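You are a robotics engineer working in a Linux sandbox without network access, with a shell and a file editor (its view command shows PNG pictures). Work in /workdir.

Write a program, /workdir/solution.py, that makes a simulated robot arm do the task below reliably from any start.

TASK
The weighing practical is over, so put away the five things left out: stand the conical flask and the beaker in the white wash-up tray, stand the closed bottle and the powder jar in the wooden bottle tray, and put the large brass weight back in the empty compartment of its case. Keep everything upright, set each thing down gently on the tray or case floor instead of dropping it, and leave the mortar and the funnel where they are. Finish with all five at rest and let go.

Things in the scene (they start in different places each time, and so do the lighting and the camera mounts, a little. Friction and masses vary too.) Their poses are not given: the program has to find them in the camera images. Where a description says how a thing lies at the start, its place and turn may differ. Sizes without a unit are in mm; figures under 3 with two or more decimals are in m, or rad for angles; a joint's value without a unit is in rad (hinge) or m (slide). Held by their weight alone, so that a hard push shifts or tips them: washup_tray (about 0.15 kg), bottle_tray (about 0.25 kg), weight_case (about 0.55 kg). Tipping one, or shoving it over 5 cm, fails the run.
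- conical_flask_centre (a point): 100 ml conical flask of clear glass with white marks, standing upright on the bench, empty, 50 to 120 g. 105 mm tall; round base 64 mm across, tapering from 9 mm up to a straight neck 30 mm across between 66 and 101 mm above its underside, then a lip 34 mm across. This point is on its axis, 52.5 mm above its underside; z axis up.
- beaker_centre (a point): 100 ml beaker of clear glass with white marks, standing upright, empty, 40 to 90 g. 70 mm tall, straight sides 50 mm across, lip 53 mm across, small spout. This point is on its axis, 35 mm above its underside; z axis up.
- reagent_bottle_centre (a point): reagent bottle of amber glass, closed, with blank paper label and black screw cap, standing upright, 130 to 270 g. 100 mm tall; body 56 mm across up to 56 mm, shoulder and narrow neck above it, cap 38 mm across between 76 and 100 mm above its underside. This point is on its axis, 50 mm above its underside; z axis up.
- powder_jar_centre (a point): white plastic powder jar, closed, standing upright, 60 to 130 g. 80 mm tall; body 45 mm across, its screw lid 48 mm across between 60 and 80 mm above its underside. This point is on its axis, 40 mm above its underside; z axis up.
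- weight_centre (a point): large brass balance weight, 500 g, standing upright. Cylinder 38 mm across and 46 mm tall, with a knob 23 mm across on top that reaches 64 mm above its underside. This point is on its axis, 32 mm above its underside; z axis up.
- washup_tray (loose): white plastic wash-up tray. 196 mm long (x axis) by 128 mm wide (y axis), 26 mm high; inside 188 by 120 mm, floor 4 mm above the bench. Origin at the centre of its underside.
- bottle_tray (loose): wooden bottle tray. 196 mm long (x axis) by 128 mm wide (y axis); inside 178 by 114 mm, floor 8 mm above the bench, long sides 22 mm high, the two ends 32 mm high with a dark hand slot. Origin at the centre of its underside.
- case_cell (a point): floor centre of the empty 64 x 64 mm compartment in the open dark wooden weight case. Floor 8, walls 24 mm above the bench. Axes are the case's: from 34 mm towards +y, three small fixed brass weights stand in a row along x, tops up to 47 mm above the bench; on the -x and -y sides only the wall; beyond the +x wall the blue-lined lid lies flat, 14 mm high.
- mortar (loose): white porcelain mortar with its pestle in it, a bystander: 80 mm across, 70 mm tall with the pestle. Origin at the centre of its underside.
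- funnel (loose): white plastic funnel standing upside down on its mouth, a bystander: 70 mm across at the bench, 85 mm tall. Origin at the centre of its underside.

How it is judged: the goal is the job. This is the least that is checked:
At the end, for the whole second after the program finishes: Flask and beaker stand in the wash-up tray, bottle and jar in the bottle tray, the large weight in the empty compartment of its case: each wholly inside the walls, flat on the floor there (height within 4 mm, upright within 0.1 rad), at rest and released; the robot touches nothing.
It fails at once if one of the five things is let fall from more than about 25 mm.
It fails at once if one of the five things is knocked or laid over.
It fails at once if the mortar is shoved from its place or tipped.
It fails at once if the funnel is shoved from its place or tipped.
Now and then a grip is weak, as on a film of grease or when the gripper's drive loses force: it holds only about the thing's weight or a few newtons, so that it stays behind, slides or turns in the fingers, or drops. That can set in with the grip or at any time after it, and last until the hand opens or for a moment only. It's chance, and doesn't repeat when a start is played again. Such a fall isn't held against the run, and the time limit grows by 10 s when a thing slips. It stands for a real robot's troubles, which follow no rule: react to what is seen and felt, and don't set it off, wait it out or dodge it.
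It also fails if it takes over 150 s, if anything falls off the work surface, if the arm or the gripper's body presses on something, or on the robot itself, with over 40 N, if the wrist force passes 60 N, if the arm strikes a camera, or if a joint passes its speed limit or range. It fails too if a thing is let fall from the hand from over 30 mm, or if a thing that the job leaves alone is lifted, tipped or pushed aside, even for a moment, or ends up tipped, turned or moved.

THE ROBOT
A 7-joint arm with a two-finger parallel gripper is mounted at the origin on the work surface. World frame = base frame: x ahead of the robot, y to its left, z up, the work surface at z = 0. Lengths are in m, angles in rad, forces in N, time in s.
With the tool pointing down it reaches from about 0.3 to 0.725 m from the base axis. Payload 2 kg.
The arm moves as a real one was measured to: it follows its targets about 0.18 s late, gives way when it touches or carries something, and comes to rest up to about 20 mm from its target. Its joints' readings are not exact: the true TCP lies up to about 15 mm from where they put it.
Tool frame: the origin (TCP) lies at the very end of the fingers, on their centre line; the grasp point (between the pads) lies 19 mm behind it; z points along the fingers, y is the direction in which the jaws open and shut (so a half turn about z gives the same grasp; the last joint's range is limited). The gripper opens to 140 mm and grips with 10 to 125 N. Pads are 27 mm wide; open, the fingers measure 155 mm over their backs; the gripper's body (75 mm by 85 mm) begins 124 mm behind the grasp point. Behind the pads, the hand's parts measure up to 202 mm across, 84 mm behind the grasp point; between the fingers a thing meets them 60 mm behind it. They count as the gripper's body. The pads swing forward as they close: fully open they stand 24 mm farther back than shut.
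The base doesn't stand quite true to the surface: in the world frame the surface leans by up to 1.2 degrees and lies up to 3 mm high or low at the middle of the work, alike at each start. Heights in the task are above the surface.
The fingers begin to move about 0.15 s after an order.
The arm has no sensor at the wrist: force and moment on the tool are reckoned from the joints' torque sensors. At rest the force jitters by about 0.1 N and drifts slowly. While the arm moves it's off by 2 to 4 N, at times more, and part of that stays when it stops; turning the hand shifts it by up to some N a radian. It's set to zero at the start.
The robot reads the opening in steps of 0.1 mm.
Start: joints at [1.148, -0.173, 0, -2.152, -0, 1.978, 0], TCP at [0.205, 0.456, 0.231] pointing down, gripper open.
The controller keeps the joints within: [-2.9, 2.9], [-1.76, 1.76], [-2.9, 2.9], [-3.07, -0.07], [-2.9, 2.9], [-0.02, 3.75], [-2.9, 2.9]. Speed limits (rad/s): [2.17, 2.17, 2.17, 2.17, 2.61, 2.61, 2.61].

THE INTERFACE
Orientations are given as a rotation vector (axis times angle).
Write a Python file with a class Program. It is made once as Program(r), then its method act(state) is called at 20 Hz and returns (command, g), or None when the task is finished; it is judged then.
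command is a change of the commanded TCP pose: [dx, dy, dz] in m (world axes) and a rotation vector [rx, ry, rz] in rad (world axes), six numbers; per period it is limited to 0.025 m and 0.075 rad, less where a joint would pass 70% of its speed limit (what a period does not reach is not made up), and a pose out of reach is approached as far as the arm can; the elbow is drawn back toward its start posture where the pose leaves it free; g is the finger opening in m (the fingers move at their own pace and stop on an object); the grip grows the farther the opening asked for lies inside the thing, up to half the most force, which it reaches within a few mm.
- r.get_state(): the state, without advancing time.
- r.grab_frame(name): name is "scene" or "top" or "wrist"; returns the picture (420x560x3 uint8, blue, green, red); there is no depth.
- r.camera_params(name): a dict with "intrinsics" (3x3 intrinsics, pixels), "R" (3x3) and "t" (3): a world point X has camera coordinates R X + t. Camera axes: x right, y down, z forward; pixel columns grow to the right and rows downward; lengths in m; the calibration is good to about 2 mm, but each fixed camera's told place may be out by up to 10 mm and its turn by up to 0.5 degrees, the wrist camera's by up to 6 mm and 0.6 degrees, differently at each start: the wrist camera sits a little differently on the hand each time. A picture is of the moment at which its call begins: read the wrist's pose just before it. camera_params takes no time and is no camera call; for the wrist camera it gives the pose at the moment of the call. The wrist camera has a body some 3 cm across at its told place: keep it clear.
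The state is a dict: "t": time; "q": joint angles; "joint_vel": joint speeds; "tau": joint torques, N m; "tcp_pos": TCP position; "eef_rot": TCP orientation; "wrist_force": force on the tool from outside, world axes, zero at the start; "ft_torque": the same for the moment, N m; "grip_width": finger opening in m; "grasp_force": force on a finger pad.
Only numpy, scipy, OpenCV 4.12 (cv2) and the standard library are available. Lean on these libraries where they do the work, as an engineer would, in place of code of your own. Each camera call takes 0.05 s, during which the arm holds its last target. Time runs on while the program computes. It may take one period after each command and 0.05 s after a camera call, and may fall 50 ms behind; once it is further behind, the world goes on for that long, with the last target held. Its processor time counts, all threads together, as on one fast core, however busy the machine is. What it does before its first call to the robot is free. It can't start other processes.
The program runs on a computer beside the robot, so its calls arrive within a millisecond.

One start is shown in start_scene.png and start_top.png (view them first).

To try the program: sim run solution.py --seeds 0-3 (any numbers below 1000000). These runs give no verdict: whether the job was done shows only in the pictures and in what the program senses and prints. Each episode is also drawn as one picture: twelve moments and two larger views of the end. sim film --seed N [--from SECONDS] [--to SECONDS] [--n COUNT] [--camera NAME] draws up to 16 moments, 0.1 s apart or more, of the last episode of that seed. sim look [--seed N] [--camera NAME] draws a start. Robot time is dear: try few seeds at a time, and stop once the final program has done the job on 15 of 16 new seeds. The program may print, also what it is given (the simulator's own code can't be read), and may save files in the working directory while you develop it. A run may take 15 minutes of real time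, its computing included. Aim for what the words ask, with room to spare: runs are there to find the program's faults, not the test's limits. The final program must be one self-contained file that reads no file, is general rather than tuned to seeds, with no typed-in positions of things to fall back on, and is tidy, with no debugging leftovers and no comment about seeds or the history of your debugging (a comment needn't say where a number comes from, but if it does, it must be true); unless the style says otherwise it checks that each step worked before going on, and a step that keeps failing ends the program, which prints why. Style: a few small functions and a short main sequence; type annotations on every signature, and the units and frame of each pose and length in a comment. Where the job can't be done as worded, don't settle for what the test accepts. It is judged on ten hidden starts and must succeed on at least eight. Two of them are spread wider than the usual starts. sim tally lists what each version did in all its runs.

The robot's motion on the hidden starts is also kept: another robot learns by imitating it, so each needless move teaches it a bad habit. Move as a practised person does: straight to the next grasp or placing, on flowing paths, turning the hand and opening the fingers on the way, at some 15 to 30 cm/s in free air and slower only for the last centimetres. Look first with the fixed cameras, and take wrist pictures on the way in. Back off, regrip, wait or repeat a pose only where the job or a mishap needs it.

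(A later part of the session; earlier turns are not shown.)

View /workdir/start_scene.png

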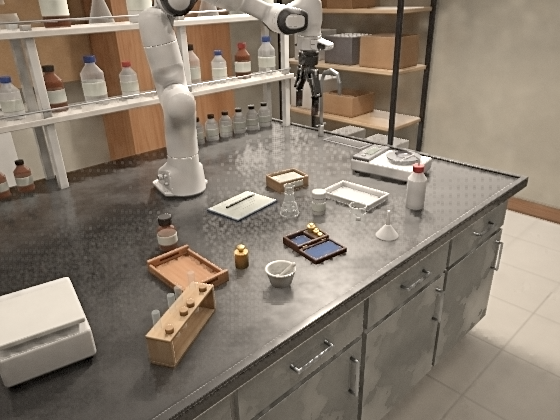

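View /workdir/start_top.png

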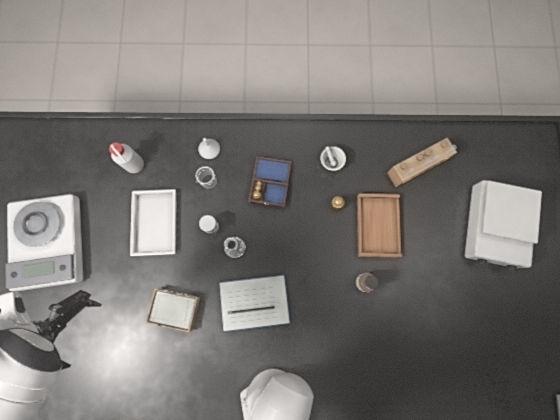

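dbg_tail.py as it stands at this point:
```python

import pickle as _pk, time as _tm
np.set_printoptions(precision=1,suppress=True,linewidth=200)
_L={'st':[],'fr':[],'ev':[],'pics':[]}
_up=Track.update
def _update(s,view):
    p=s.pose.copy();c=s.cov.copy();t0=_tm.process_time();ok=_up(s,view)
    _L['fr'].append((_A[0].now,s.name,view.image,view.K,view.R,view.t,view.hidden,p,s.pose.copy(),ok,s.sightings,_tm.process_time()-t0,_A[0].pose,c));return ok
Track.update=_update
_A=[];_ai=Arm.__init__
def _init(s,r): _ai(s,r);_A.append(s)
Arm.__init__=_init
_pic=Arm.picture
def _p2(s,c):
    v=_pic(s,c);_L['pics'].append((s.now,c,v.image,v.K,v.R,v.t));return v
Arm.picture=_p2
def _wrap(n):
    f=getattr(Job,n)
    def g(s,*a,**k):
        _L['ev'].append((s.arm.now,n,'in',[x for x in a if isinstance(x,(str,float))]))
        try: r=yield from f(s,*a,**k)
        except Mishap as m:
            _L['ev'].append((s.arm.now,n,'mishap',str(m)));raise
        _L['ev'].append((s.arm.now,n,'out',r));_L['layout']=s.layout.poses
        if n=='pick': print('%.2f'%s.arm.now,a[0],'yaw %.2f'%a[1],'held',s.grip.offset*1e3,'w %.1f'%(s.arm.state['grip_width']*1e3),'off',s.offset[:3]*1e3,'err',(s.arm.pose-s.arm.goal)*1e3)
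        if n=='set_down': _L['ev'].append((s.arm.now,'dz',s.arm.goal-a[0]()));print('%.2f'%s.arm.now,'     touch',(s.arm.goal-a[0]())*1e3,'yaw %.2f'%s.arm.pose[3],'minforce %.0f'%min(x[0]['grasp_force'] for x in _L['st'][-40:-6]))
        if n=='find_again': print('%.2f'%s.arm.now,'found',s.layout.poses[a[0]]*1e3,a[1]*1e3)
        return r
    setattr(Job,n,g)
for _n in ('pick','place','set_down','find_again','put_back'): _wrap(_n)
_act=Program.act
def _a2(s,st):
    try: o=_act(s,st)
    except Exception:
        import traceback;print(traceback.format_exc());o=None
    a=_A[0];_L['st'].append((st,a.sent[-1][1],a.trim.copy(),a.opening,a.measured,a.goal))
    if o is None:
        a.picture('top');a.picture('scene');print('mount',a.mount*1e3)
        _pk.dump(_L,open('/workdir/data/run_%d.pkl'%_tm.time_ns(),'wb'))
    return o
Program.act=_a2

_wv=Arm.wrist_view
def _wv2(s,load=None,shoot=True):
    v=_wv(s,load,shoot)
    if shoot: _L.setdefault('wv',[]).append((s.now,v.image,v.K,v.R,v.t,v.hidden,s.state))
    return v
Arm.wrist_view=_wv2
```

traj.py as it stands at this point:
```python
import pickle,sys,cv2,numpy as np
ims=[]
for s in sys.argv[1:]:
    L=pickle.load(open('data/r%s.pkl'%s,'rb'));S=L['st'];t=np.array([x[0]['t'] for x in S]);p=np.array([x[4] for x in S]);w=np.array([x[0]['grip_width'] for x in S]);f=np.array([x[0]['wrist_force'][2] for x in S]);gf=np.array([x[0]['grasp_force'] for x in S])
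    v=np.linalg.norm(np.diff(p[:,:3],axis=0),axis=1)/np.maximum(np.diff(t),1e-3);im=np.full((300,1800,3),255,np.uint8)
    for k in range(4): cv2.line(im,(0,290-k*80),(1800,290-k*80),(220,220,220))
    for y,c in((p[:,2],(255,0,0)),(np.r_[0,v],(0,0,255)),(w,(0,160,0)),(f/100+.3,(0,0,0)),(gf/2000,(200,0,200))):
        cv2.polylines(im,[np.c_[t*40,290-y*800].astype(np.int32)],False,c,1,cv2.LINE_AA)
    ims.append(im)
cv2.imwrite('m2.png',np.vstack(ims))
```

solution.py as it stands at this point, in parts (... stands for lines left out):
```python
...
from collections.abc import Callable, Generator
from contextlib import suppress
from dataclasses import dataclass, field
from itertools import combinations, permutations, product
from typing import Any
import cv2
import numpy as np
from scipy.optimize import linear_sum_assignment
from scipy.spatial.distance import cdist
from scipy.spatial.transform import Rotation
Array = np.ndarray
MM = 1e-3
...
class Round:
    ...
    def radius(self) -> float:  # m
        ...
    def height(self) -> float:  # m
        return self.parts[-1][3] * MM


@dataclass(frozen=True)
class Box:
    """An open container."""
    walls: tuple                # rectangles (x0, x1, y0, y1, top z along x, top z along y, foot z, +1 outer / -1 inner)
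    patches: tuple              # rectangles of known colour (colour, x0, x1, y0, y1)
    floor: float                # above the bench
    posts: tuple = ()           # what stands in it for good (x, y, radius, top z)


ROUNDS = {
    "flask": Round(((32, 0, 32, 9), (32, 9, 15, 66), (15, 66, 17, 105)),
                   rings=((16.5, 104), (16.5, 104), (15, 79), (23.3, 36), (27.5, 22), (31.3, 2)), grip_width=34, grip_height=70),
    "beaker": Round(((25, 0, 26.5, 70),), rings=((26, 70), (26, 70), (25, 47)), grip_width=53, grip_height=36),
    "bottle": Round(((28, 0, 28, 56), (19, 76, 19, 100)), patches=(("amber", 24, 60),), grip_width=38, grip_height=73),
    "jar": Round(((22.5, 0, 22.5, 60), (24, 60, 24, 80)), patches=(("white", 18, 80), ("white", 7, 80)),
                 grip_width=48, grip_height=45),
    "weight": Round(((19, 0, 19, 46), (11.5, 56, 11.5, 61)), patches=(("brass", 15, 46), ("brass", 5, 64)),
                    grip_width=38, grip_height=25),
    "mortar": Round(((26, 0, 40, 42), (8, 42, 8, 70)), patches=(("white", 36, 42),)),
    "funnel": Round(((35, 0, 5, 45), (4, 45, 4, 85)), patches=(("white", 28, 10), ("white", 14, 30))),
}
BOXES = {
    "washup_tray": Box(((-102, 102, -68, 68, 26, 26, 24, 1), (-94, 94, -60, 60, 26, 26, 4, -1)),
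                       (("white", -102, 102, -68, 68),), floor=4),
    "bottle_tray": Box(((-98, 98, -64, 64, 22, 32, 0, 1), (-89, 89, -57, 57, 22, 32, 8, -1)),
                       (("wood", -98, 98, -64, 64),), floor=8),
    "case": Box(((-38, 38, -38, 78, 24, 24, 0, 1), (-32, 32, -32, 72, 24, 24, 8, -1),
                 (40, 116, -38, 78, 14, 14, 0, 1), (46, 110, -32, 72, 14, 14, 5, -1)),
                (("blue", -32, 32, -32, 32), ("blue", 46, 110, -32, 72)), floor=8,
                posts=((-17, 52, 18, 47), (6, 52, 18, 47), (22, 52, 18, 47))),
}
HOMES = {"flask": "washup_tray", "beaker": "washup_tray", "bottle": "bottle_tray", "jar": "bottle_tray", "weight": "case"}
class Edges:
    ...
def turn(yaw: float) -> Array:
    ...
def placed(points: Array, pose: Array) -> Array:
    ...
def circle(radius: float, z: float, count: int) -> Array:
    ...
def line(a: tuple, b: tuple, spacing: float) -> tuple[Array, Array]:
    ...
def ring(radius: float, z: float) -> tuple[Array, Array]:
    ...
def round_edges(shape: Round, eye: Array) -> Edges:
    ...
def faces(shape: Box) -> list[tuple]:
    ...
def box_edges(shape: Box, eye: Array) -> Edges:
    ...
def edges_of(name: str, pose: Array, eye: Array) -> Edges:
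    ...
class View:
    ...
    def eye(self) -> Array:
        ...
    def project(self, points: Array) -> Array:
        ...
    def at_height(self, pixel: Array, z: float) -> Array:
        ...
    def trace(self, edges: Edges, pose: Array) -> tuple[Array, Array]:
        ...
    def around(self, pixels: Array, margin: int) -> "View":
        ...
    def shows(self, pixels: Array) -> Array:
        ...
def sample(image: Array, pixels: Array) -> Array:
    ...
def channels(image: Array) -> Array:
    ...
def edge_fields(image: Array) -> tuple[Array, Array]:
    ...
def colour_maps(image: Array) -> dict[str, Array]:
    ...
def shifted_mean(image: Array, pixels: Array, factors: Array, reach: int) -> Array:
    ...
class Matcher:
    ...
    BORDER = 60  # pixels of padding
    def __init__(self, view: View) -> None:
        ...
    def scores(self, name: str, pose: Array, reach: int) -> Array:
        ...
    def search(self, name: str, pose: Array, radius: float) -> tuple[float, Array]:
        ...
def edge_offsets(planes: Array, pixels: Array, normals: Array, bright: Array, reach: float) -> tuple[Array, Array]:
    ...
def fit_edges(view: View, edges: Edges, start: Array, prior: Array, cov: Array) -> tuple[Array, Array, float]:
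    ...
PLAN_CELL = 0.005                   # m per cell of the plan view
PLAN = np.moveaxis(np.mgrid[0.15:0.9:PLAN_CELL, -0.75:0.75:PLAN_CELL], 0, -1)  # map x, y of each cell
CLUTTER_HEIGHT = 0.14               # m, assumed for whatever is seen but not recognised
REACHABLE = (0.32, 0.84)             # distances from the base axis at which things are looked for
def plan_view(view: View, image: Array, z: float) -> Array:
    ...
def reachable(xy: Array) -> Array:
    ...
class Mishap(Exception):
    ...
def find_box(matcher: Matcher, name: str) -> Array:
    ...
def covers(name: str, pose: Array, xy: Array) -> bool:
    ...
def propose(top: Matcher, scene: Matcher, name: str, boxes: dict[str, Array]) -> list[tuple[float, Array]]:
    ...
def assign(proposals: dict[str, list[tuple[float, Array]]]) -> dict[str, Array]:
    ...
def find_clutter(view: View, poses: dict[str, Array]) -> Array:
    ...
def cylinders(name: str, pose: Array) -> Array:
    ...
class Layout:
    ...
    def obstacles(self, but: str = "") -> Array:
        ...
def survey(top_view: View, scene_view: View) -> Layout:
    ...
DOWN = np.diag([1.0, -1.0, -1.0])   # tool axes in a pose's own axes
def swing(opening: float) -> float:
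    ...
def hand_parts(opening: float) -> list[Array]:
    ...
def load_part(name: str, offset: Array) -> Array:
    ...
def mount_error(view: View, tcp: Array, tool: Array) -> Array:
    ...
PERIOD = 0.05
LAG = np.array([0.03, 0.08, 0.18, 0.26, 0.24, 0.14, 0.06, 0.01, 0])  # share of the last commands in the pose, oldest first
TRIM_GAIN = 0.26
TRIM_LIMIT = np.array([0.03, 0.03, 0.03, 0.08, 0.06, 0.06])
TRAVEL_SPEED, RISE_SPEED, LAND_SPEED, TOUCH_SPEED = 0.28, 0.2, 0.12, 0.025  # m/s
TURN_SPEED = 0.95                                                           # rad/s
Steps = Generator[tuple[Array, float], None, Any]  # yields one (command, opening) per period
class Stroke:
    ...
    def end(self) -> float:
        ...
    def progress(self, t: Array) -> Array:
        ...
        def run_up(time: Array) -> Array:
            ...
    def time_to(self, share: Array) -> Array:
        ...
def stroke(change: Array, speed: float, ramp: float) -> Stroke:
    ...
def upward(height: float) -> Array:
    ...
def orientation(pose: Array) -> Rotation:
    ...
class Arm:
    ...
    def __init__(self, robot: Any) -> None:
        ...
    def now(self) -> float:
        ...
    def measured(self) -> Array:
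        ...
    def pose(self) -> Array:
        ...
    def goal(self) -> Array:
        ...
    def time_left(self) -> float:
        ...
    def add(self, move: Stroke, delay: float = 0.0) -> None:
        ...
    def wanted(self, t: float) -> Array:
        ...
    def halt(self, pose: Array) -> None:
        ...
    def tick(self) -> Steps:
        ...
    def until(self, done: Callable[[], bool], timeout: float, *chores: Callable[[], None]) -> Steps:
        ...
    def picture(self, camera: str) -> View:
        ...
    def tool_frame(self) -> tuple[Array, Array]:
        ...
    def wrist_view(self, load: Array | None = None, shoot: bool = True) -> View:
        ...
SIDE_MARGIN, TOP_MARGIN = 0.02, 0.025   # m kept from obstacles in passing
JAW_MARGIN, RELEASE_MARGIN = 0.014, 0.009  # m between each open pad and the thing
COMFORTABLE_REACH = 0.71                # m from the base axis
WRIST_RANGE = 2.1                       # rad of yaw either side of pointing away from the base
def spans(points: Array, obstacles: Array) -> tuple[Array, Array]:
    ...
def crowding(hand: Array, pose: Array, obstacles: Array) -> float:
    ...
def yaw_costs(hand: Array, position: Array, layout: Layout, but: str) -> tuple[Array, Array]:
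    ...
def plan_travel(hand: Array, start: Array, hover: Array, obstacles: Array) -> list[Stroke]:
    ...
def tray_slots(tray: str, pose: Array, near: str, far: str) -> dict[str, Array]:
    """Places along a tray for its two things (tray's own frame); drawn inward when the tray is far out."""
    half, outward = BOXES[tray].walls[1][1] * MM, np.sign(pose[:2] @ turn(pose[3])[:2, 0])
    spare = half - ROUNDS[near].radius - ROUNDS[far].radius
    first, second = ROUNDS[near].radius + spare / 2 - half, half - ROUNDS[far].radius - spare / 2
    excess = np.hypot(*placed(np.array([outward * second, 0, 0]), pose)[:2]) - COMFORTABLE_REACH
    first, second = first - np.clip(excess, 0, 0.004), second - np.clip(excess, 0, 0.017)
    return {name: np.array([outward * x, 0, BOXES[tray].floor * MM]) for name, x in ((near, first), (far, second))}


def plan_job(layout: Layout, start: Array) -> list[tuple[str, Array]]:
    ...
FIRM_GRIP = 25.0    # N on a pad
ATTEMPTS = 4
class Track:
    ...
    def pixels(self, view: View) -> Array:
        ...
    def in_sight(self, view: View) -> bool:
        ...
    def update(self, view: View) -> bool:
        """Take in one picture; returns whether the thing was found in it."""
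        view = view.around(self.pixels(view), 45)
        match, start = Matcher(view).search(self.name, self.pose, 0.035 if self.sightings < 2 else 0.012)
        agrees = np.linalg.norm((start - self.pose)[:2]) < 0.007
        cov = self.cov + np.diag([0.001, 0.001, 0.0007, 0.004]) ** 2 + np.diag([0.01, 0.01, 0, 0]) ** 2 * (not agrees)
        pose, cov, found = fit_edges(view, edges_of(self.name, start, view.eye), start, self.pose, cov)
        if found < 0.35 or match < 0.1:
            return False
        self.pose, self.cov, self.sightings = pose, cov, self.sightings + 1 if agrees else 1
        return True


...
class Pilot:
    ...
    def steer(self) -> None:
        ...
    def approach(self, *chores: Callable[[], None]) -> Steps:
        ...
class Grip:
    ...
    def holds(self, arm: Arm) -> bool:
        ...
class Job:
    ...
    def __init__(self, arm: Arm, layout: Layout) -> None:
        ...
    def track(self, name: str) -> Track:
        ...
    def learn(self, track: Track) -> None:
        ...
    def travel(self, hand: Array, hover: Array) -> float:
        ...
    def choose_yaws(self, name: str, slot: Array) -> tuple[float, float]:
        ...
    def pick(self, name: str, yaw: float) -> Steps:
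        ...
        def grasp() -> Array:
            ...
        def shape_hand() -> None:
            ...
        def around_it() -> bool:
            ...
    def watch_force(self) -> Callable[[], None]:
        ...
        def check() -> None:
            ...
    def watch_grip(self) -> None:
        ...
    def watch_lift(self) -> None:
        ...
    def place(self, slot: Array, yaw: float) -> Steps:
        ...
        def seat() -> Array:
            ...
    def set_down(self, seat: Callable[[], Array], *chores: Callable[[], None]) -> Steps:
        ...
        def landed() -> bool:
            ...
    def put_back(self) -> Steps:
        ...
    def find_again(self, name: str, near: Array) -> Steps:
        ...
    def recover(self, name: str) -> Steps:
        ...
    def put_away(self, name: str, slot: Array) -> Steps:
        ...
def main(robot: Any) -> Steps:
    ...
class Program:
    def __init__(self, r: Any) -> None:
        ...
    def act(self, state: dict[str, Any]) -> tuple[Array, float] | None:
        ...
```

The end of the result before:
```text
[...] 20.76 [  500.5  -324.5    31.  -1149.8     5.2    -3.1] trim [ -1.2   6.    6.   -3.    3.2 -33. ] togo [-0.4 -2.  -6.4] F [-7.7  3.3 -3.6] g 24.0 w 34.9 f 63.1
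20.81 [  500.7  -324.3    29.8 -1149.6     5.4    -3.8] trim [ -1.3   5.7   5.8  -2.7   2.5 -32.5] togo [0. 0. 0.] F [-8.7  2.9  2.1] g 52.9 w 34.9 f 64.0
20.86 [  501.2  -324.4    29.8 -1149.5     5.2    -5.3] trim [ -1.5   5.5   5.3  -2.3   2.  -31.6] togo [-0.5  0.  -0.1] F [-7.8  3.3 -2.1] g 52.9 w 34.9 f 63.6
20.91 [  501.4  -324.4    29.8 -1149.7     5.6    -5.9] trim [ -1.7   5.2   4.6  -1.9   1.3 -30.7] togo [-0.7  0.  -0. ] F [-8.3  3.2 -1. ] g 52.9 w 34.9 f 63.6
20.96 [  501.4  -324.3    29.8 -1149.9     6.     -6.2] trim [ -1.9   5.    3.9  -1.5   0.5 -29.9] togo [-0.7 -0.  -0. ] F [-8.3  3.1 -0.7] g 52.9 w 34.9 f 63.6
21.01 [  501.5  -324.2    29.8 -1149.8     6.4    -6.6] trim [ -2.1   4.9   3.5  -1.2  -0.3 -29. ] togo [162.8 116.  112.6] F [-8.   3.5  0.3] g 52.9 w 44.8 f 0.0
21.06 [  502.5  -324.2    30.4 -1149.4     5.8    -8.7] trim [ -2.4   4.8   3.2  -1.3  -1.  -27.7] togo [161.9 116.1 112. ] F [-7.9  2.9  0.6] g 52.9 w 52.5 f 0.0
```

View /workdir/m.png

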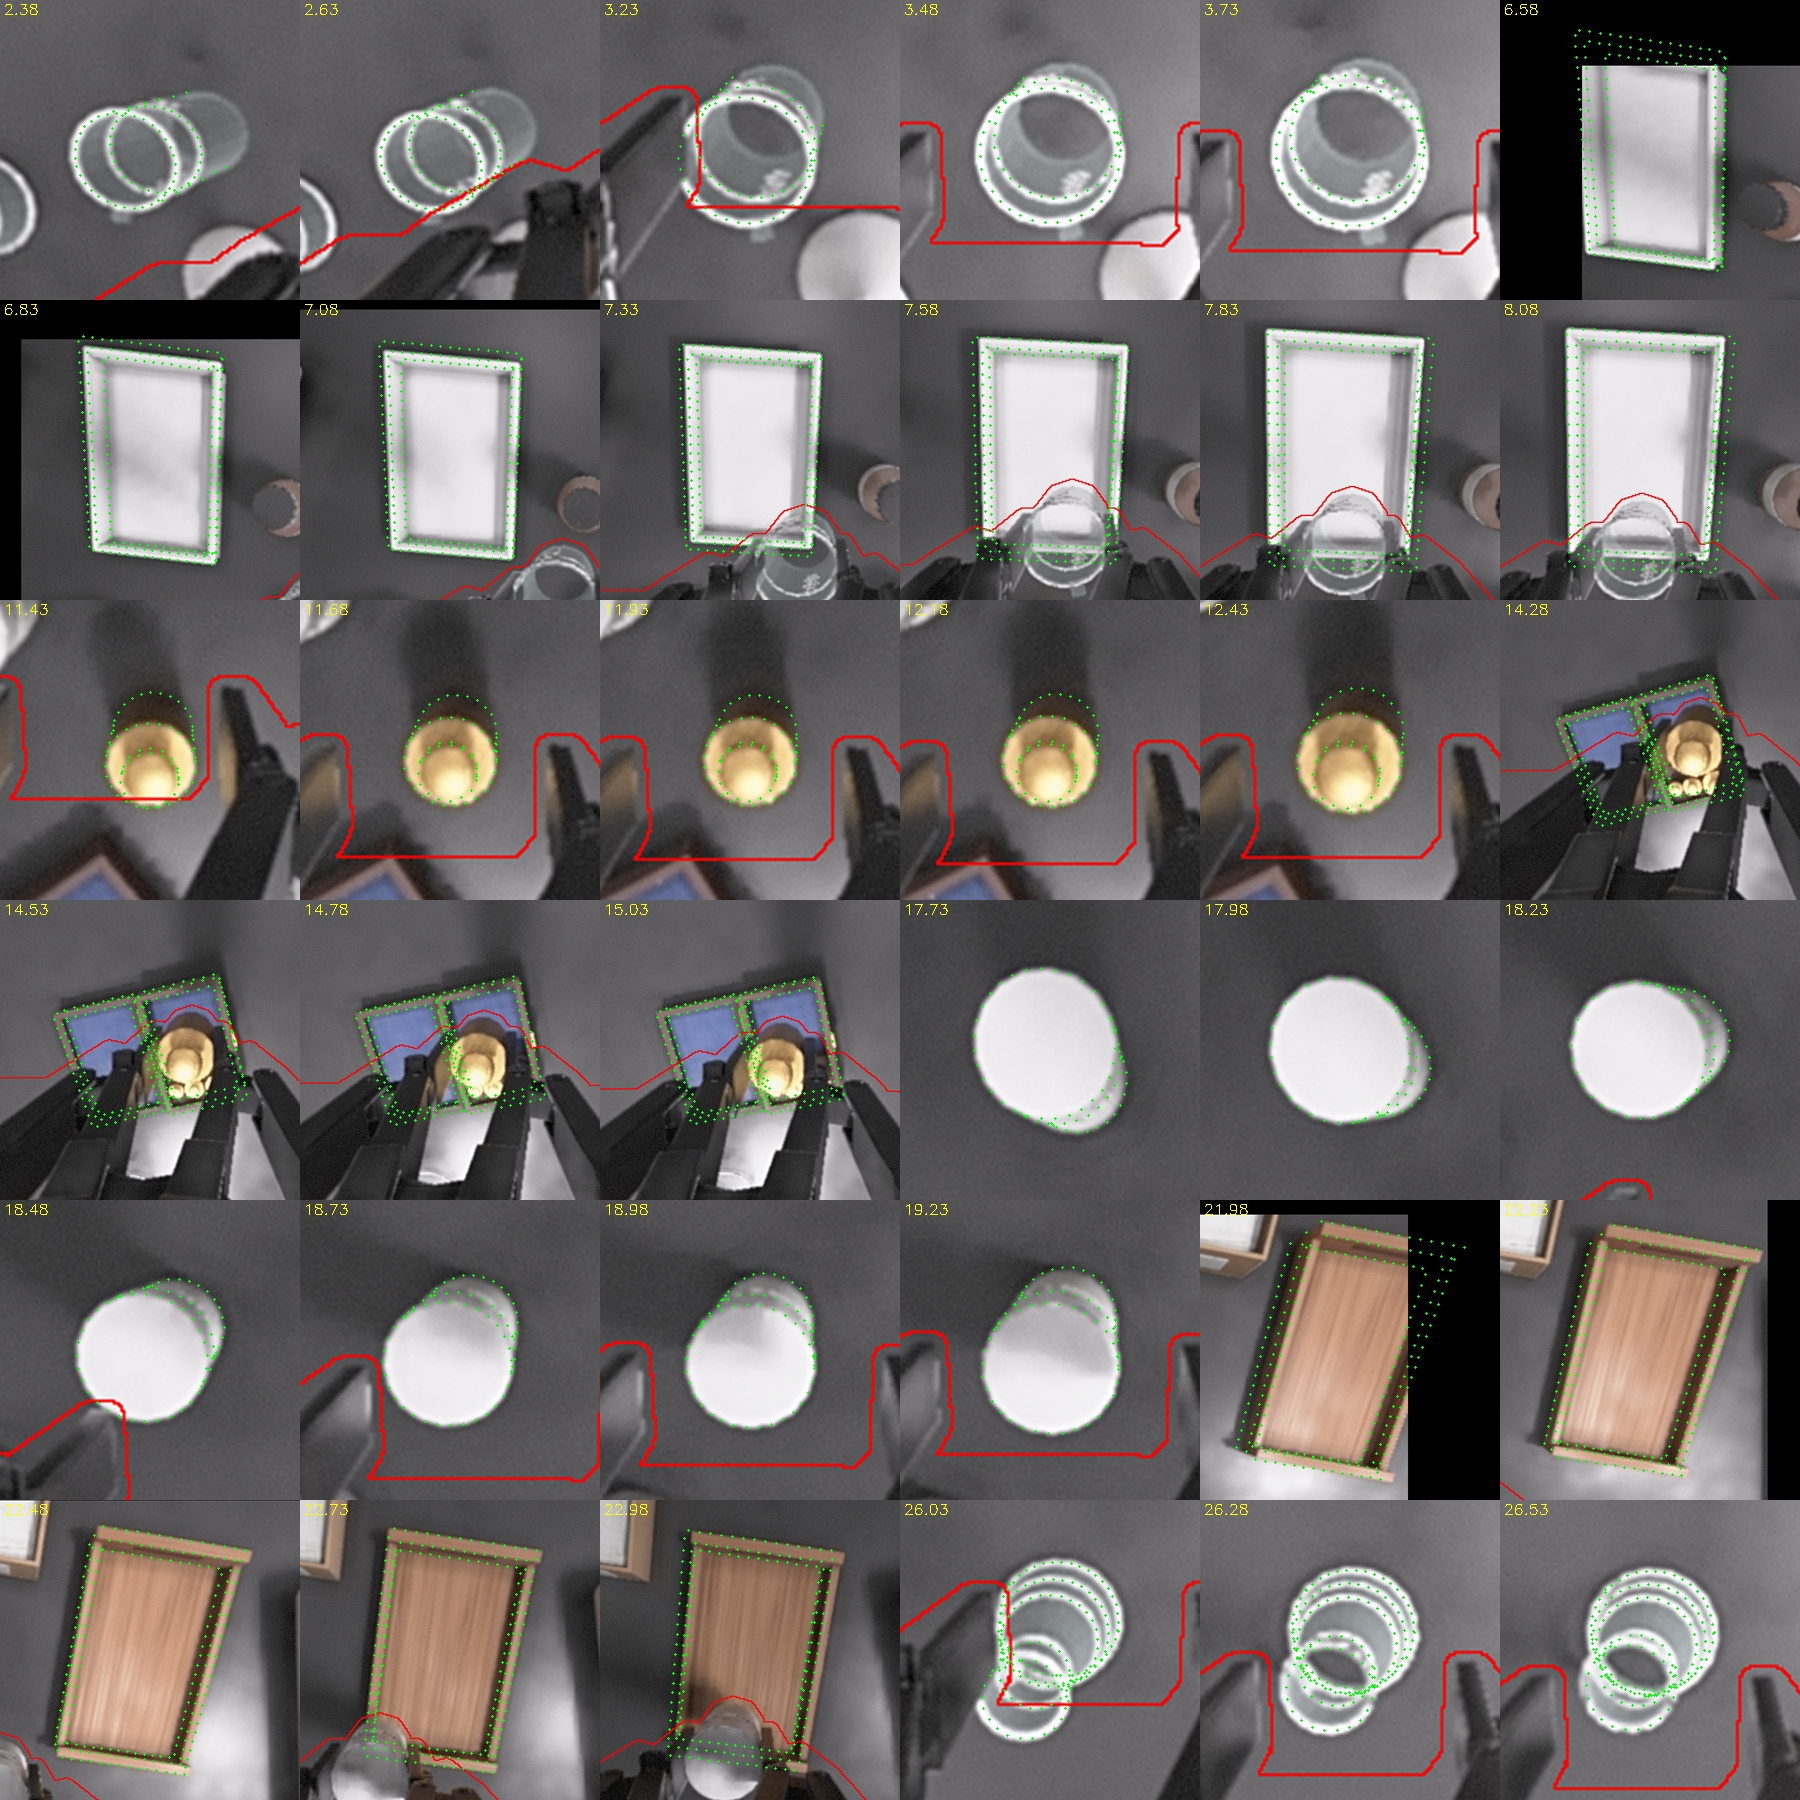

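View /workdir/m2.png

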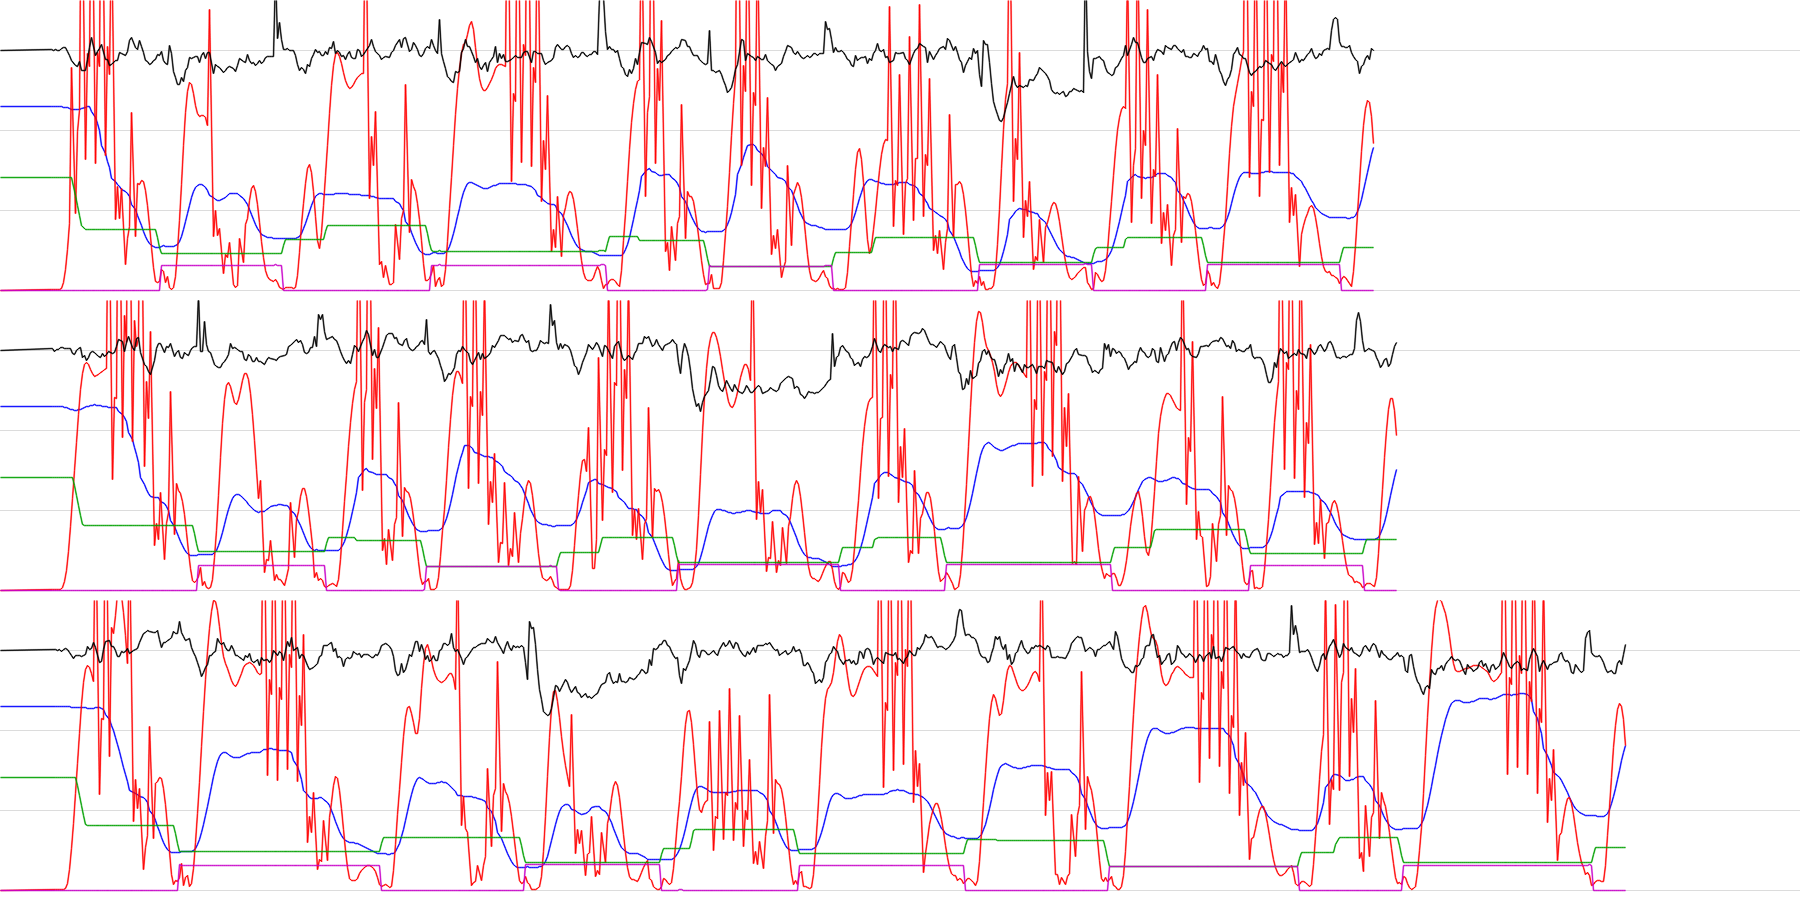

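```bash
cd /workdir; python3 - <<'E'
s=open('dbg_tail.py').read()
s=s.replace("a.opening,a.measured,a.goal))","a.opening,a.measured,a.goal,a.now))")
open('dbg_tail.py','w').write(s)
s=open('traj.py').read()
s=s.replace("t=np.array([x[0]['t'] for x in S])","t=np.array([x[6] for x in S])")
open('traj.py','w').write(s)
s=open('part1.py').read()
s=s.replace("((-102, 102, -68, 68, 26, 26, 24, 1), (-94, 94, -60, 60, 26, 26, 4, -1))","((-102, 102, -68, 68, 26, 26, 24, 1),)")
s=s.replace("floor=4)","floor=4, half_length=94)").replace("64),), floor=8)","64),), floor=8, half_length=89)").replace("72)), floor=8,","72)), floor=8, half_length=32,")
s=s.replace("    posts: tuple = ()  ","    half_length: float          # of the free floor, along x\n    posts: tuple = ()  ")
open('part1.py','w').write(s)
s=open('part2.py').read()
s=s.replace("BOXES[tray].walls[1][1]","BOXES[tray].half_length")
a=s.index("        match, start = Matcher(view)");b=s.index("        if found < 0.35")
s=s[:a]+'''        matcher, radius = Matcher(view), 0.035 if self.sightings < 2 else 0.012
        ray = np.append((view.eye - self.pose[:3]) / (view.eye[2] - self.pose[2]), 0)
        match, start = max((matcher.search(self.name, self.pose + rise * ray, radius) for rise in (0, -0.008, 0.008)),
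                           key=lambda pair: pair[0])
        agrees = np.linalg.norm((start - self.pose - (start[2] - self.pose[2]) * ray)[:2]) < 0.006
        cov = self.cov + np.diag([0.001, 0.001, 0.0012, 0.004]) ** 2 + np.diag([0.01, 0.01, 0.005, 0]) ** 2 * (not agrees)
        pose, cov, found = fit_edges(view, edges_of(self.name, start, view.eye), start, self.pose, cov)
'''+s[b:]
open('part2.py','w').write(s)
E
cat part1.py part2.py > solution.py
cat > replay.py <<'E'
from solution import *
import solution,pickle,sys,collections,dataclasses
np.set_printoptions(precision=1,suppress=True,linewidth=200)
def tracks(seed):
    L=pickle.load(open('data/r%s.pkl'%seed,'rb'));T=[]
    for f in L['fr']:
        if not T or T[-1][-1][1]!=f[1] or f[0]-T[-1][-1][0]>2: T.append([])
        T[-1].append(f)
    return L,T
def analyse(seeds,verbose=False,names=None):
    reg=collections.defaultdict(list);Z=[];out={}
    for s in seeds:
        L,T=tracks(s)
        for tr in T:
            n=tr[0][1]
            if names and n not in names: continue
            k=Track(n,tr[0][7].copy());P=[];E=[];ok=[];steps=[]
            for f in tr:
                v=View(*f[2:7]);p=k.pose;ok.append(k.update(v));steps.append(np.linalg.norm((k.pose-p)[:2]))
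            for f in tr:
                v=View(*f[2:7]);q,c,fo=fit_edges(v,edges_of(n,k.pose,v.eye),k.pose,k.pose,np.diag([.02,.02,.02,.05])**2)
                if fo>.35 and c[2,2]<.004**2:P.append(q[:3]);E.append(v.eye)
            if verbose: print(s,'%.1f'%tr[0][0],n,k.pose*1e3,k.sightings,len(tr),sum(ok),np.array(steps)*1e3,'z',np.array([p[2] for p in P])*1e3)
            if len(P)>1: P=np.array(P);E=np.array(E);reg[n].append(((E-E.mean(0)).ravel(),(P-P.mean(0)).ravel()))
            Z.append((s,n,k.pose));out[s,tr[0][0]]=k
    for n,r in reg.items():
        e,p=map(np.concatenate,zip(*r));sl=e@p/(e@e);print(n,'scale %+.1f%%'%(100*sl),'rms %.1f'%(np.std(p-sl*e)*1e3),end=' | ')
    print()
    if not names:
        N=list(reg);A=np.zeros((len(Z),3*len(seeds)+len(N)))
        for i,(s,n,p) in enumerate(Z): j=seeds.index(s);A[i,3*j:3*j+3]=1,p[0]-.5,p[1];A[i,3*len(seeds)+N.index(n)]=1
        z=np.array([p[2] for _,_,p in Z]);w=np.linalg.solve(A.T@A+1e-3*np.eye(A.shape[1]),A.T@z);b=w[-len(N):]
        print('z bias',dict(zip(N,((b-b.mean())*1e3).round(1).tolist())),'rms %.1f'%(np.std(A@w-z)*1e3),'mean z %.1f'%(z.mean()*1e3))
    return out
if __name__=='__main__': analyse([int(a) for a in sys.argv[1:]],True)
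E
python3 replay.py 0 1 2
```

```text
0 1.8 jar [408.9 226.2   9.1  -0. ] 7 7 7 [7.8 0.5 0.6 0.3 0.1 0.1 0.3] z [11.   8.8  7.1]
0 5.2 bottle_tray [519.4 373.8   9.7  46.8] 4 4 4 [4.  0.5 0.  0.2] z [9.7 9.9 9.8 9.6]
0 9.1 beaker [698.2 108.9   9.6  -0. ] 5 5 5 [5.2 0.4 0.1 0.2 0.3] z [ 9.3 10.   9.7  9.9  9.7]
0 12.7 washup_tray [ 428.1 -439.1    3.2  -86.4] 5 6 6 [9.3 4.1 1.  1.4 0.6 0.5] z [5.6 5.8 3.7 2.1 1.2]
0 16.0 flask [ 380.4 -271.5    2.1    0.1] 5 5 5 [4.2 0.6 0.3 0.5 0.4] z [2.7 3.8 0.6 0.9 1.5]
0 18.4 washup_tray [ 429.3 -438.9    1.5  -89.2] 6 6 6 [2.5 2.5 3.3 0.7 0.2 0.4] z [12.3  6.   3.8  1.5  0.9  0.6]
0 22.2 weight [ 603.  -231.4   -2.1    0. ] 7 7 7 [3.3 1.5 1.  0.6 0.9 0.7 0.8] z [-0.5]
0 25.2 case [ 670.5 -137.7    4.8   81.4] 4 4 4 [3.3 0.6 0.6 0.5] z [2.8 5.1 5.1 5.1]
0 28.2 bottle [550.8 -18.7   2.2  -0.3] 6 6 6 [5.5 1.7 1.6 1.3 0.5 0.6] z [ 6.5  1.1 -2.7 -3.1 -0.3]
0 31.1 bottle_tray [520.5 374.4   8.3  45.4] 6 6 6 [9.  1.2 1.5 1.6 1.5 1.1] z [10.2  6.8 14.9  7.3  8.4  8.6]
1 2.7 beaker [433.6 -56.7   8.1  -0.1] 7 7 7 [20.   1.6  1.3  0.1  0.5  0.1  0.4] z [ 8.6 10.2  7.9  8.2  8.   7.8]
1 6.5 washup_tray [694.   19.9   5.3  84. ] 4 4 4 [7.1 0.3 0.2 0.2] z [5.5 4.9 5.5 5. ]
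1 9.0 flask [ 535.6 -109.8    2.9    0. ] 5 5 5 [5.3 1.6 1.9 0.6 0.3] z [4.5 3.8 1.1 1.8 2.2]
1 11.6 washup_tray [694.9  20.4   5.   79.9] 6 6 6 [4.2 0.8 1.1 1.  0.5 0.2] z [5.1 5.7 5.3 5.1]
1 14.7 weight [527.5  56.9  -0.4   0.1] 6 7 6 [0.  6.6 0.8 1.6 1.4 0.6 0.3] z []
1 18.8 case [ 500.4 -327.2    3.5  112.1] 4 4 4 [10.8  0.5  0.4  0.3] z [3.6 3.2 3.5 3.8]
1 21.9 bottle [ 666.2 -205.1    1.9    0.5] 5 5 5 [3.3 0.2 1.3 1.1 0.9] z []
1 25.7 bottle_tray [495.  441.6   9.1 202.6] 5 6 6 [16.2  7.9  2.1  2.3  1.7  0.7] z [19.7  8.7  8.8  9.   9. ]
1 29.6 jar [533.6 193.8   7.9   0.1] 5 5 5 [7.5 0.8 0.3 0.1 0.3] z [6.4 8.5 8.3 7.2]
1 32.0 bottle_tray [493.9 440.6   9.7 212.2] 5 5 5 [8.2 1.3 1.5 1.2 0.8] z [ 9.2 10.1 10.1 10.6 10.1]
2 2.4 beaker [554.4 243.5  12.1   0. ] 5 5 5 [12.4  0.4  1.7  0.6  0.4] z [13.8 14.2 12.3 11.2]
2 6.6 washup_tray [ 446.9 -433.4    1.8  181.7] 7 7 7 [9.8 3.  0.7 1.2 0.6 0.4 0.3] z [6.6 4.7 5.1 3.7 1.7 1.9 1.3]
2 11.4 weight [543.9 -81.9   0.6   0.1] 5 5 5 [3.2 0.9 0.3 0.5 0.6] z [-0.7]
2 14.3 case [620.6  -2.4   8.5 150.2] 4 4 4 [3.2 0.4 0.2 0.2] z [8.9 8.7 9.  8.7]
2 17.7 jar [ 579.3 -175.3    4.8    0.2] 7 7 7 [7.2 0.5 0.6 0.5 0.3 0.2 0.5] z [4.9 4.  4.  4.5 4.4 4.6 4.1]
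2 22.0 bottle_tray [ 391.4  443.5   11.8 -217.4] 2 5 5 [17.7  3.3  1.8  7.6  0.9] z [16.3 14.5 10.2 11.5 11.2]
2 26.0 flask [698.8 191.4   4.9  -0.2] 5 5 5 [7.  0.7 0.1 0.  0.2] z [5.4 4.3 4.6 3.5]
2 29.9 washup_tray [ 446.  -436.1    4.5  179.4] 6 6 6 [8.9 1.1 1.1 1.7 0.9 0.5] z [3.7 5.7 8.5 5.5 3.1 2.5]
2 33.1 bottle [ 451.2 -285.2    0.2    0.4] 5 6 6 [1.5 8.7 0.6 1.2 1.1 0.1] z [-2.4]
2 37.6 bottle_tray [ 392.5  450.7    9.1 -211.8] 6 6 6 [19.   2.8  1.6  3.   2.2  1.8] z [15.5 15.5 13.  11.9 11.5 11.2]
jar scale +0.9% rms 0.6 | bottle_tray scale +1.3% rms 1.7 | beaker scale +0.8% rms 0.6 | washup_tray scale +1.6% rms 1.4 | flask scale +0.4% rms 0.9 | case scale +1.4% rms 0.4 | bottle scale -0.1% rms 2.1 | 
Traceback (most recent call last):
  File "/workdir/replay.py", line 35, in <module>
    if __name__=='__main__': analyse([int(a) for a in sys.argv[1:]],True)
                             ~~~~~~~^^^^^^^^^^^^^^^^^^^^^^^^^^^^^^^^^^^^^
  File "/workdir/replay.py", line 31, in analyse
    for i,(s,n,p) in enumerate(Z): j=seeds.index(s);A[i,3*j:3*j+3]=1,p[0]-.5,p[1];A[i,3*len(seeds)+N.index(n)]=1
                                                                                                   ~~~~~~~^^^
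ValueError: 'weight' is not in list
```

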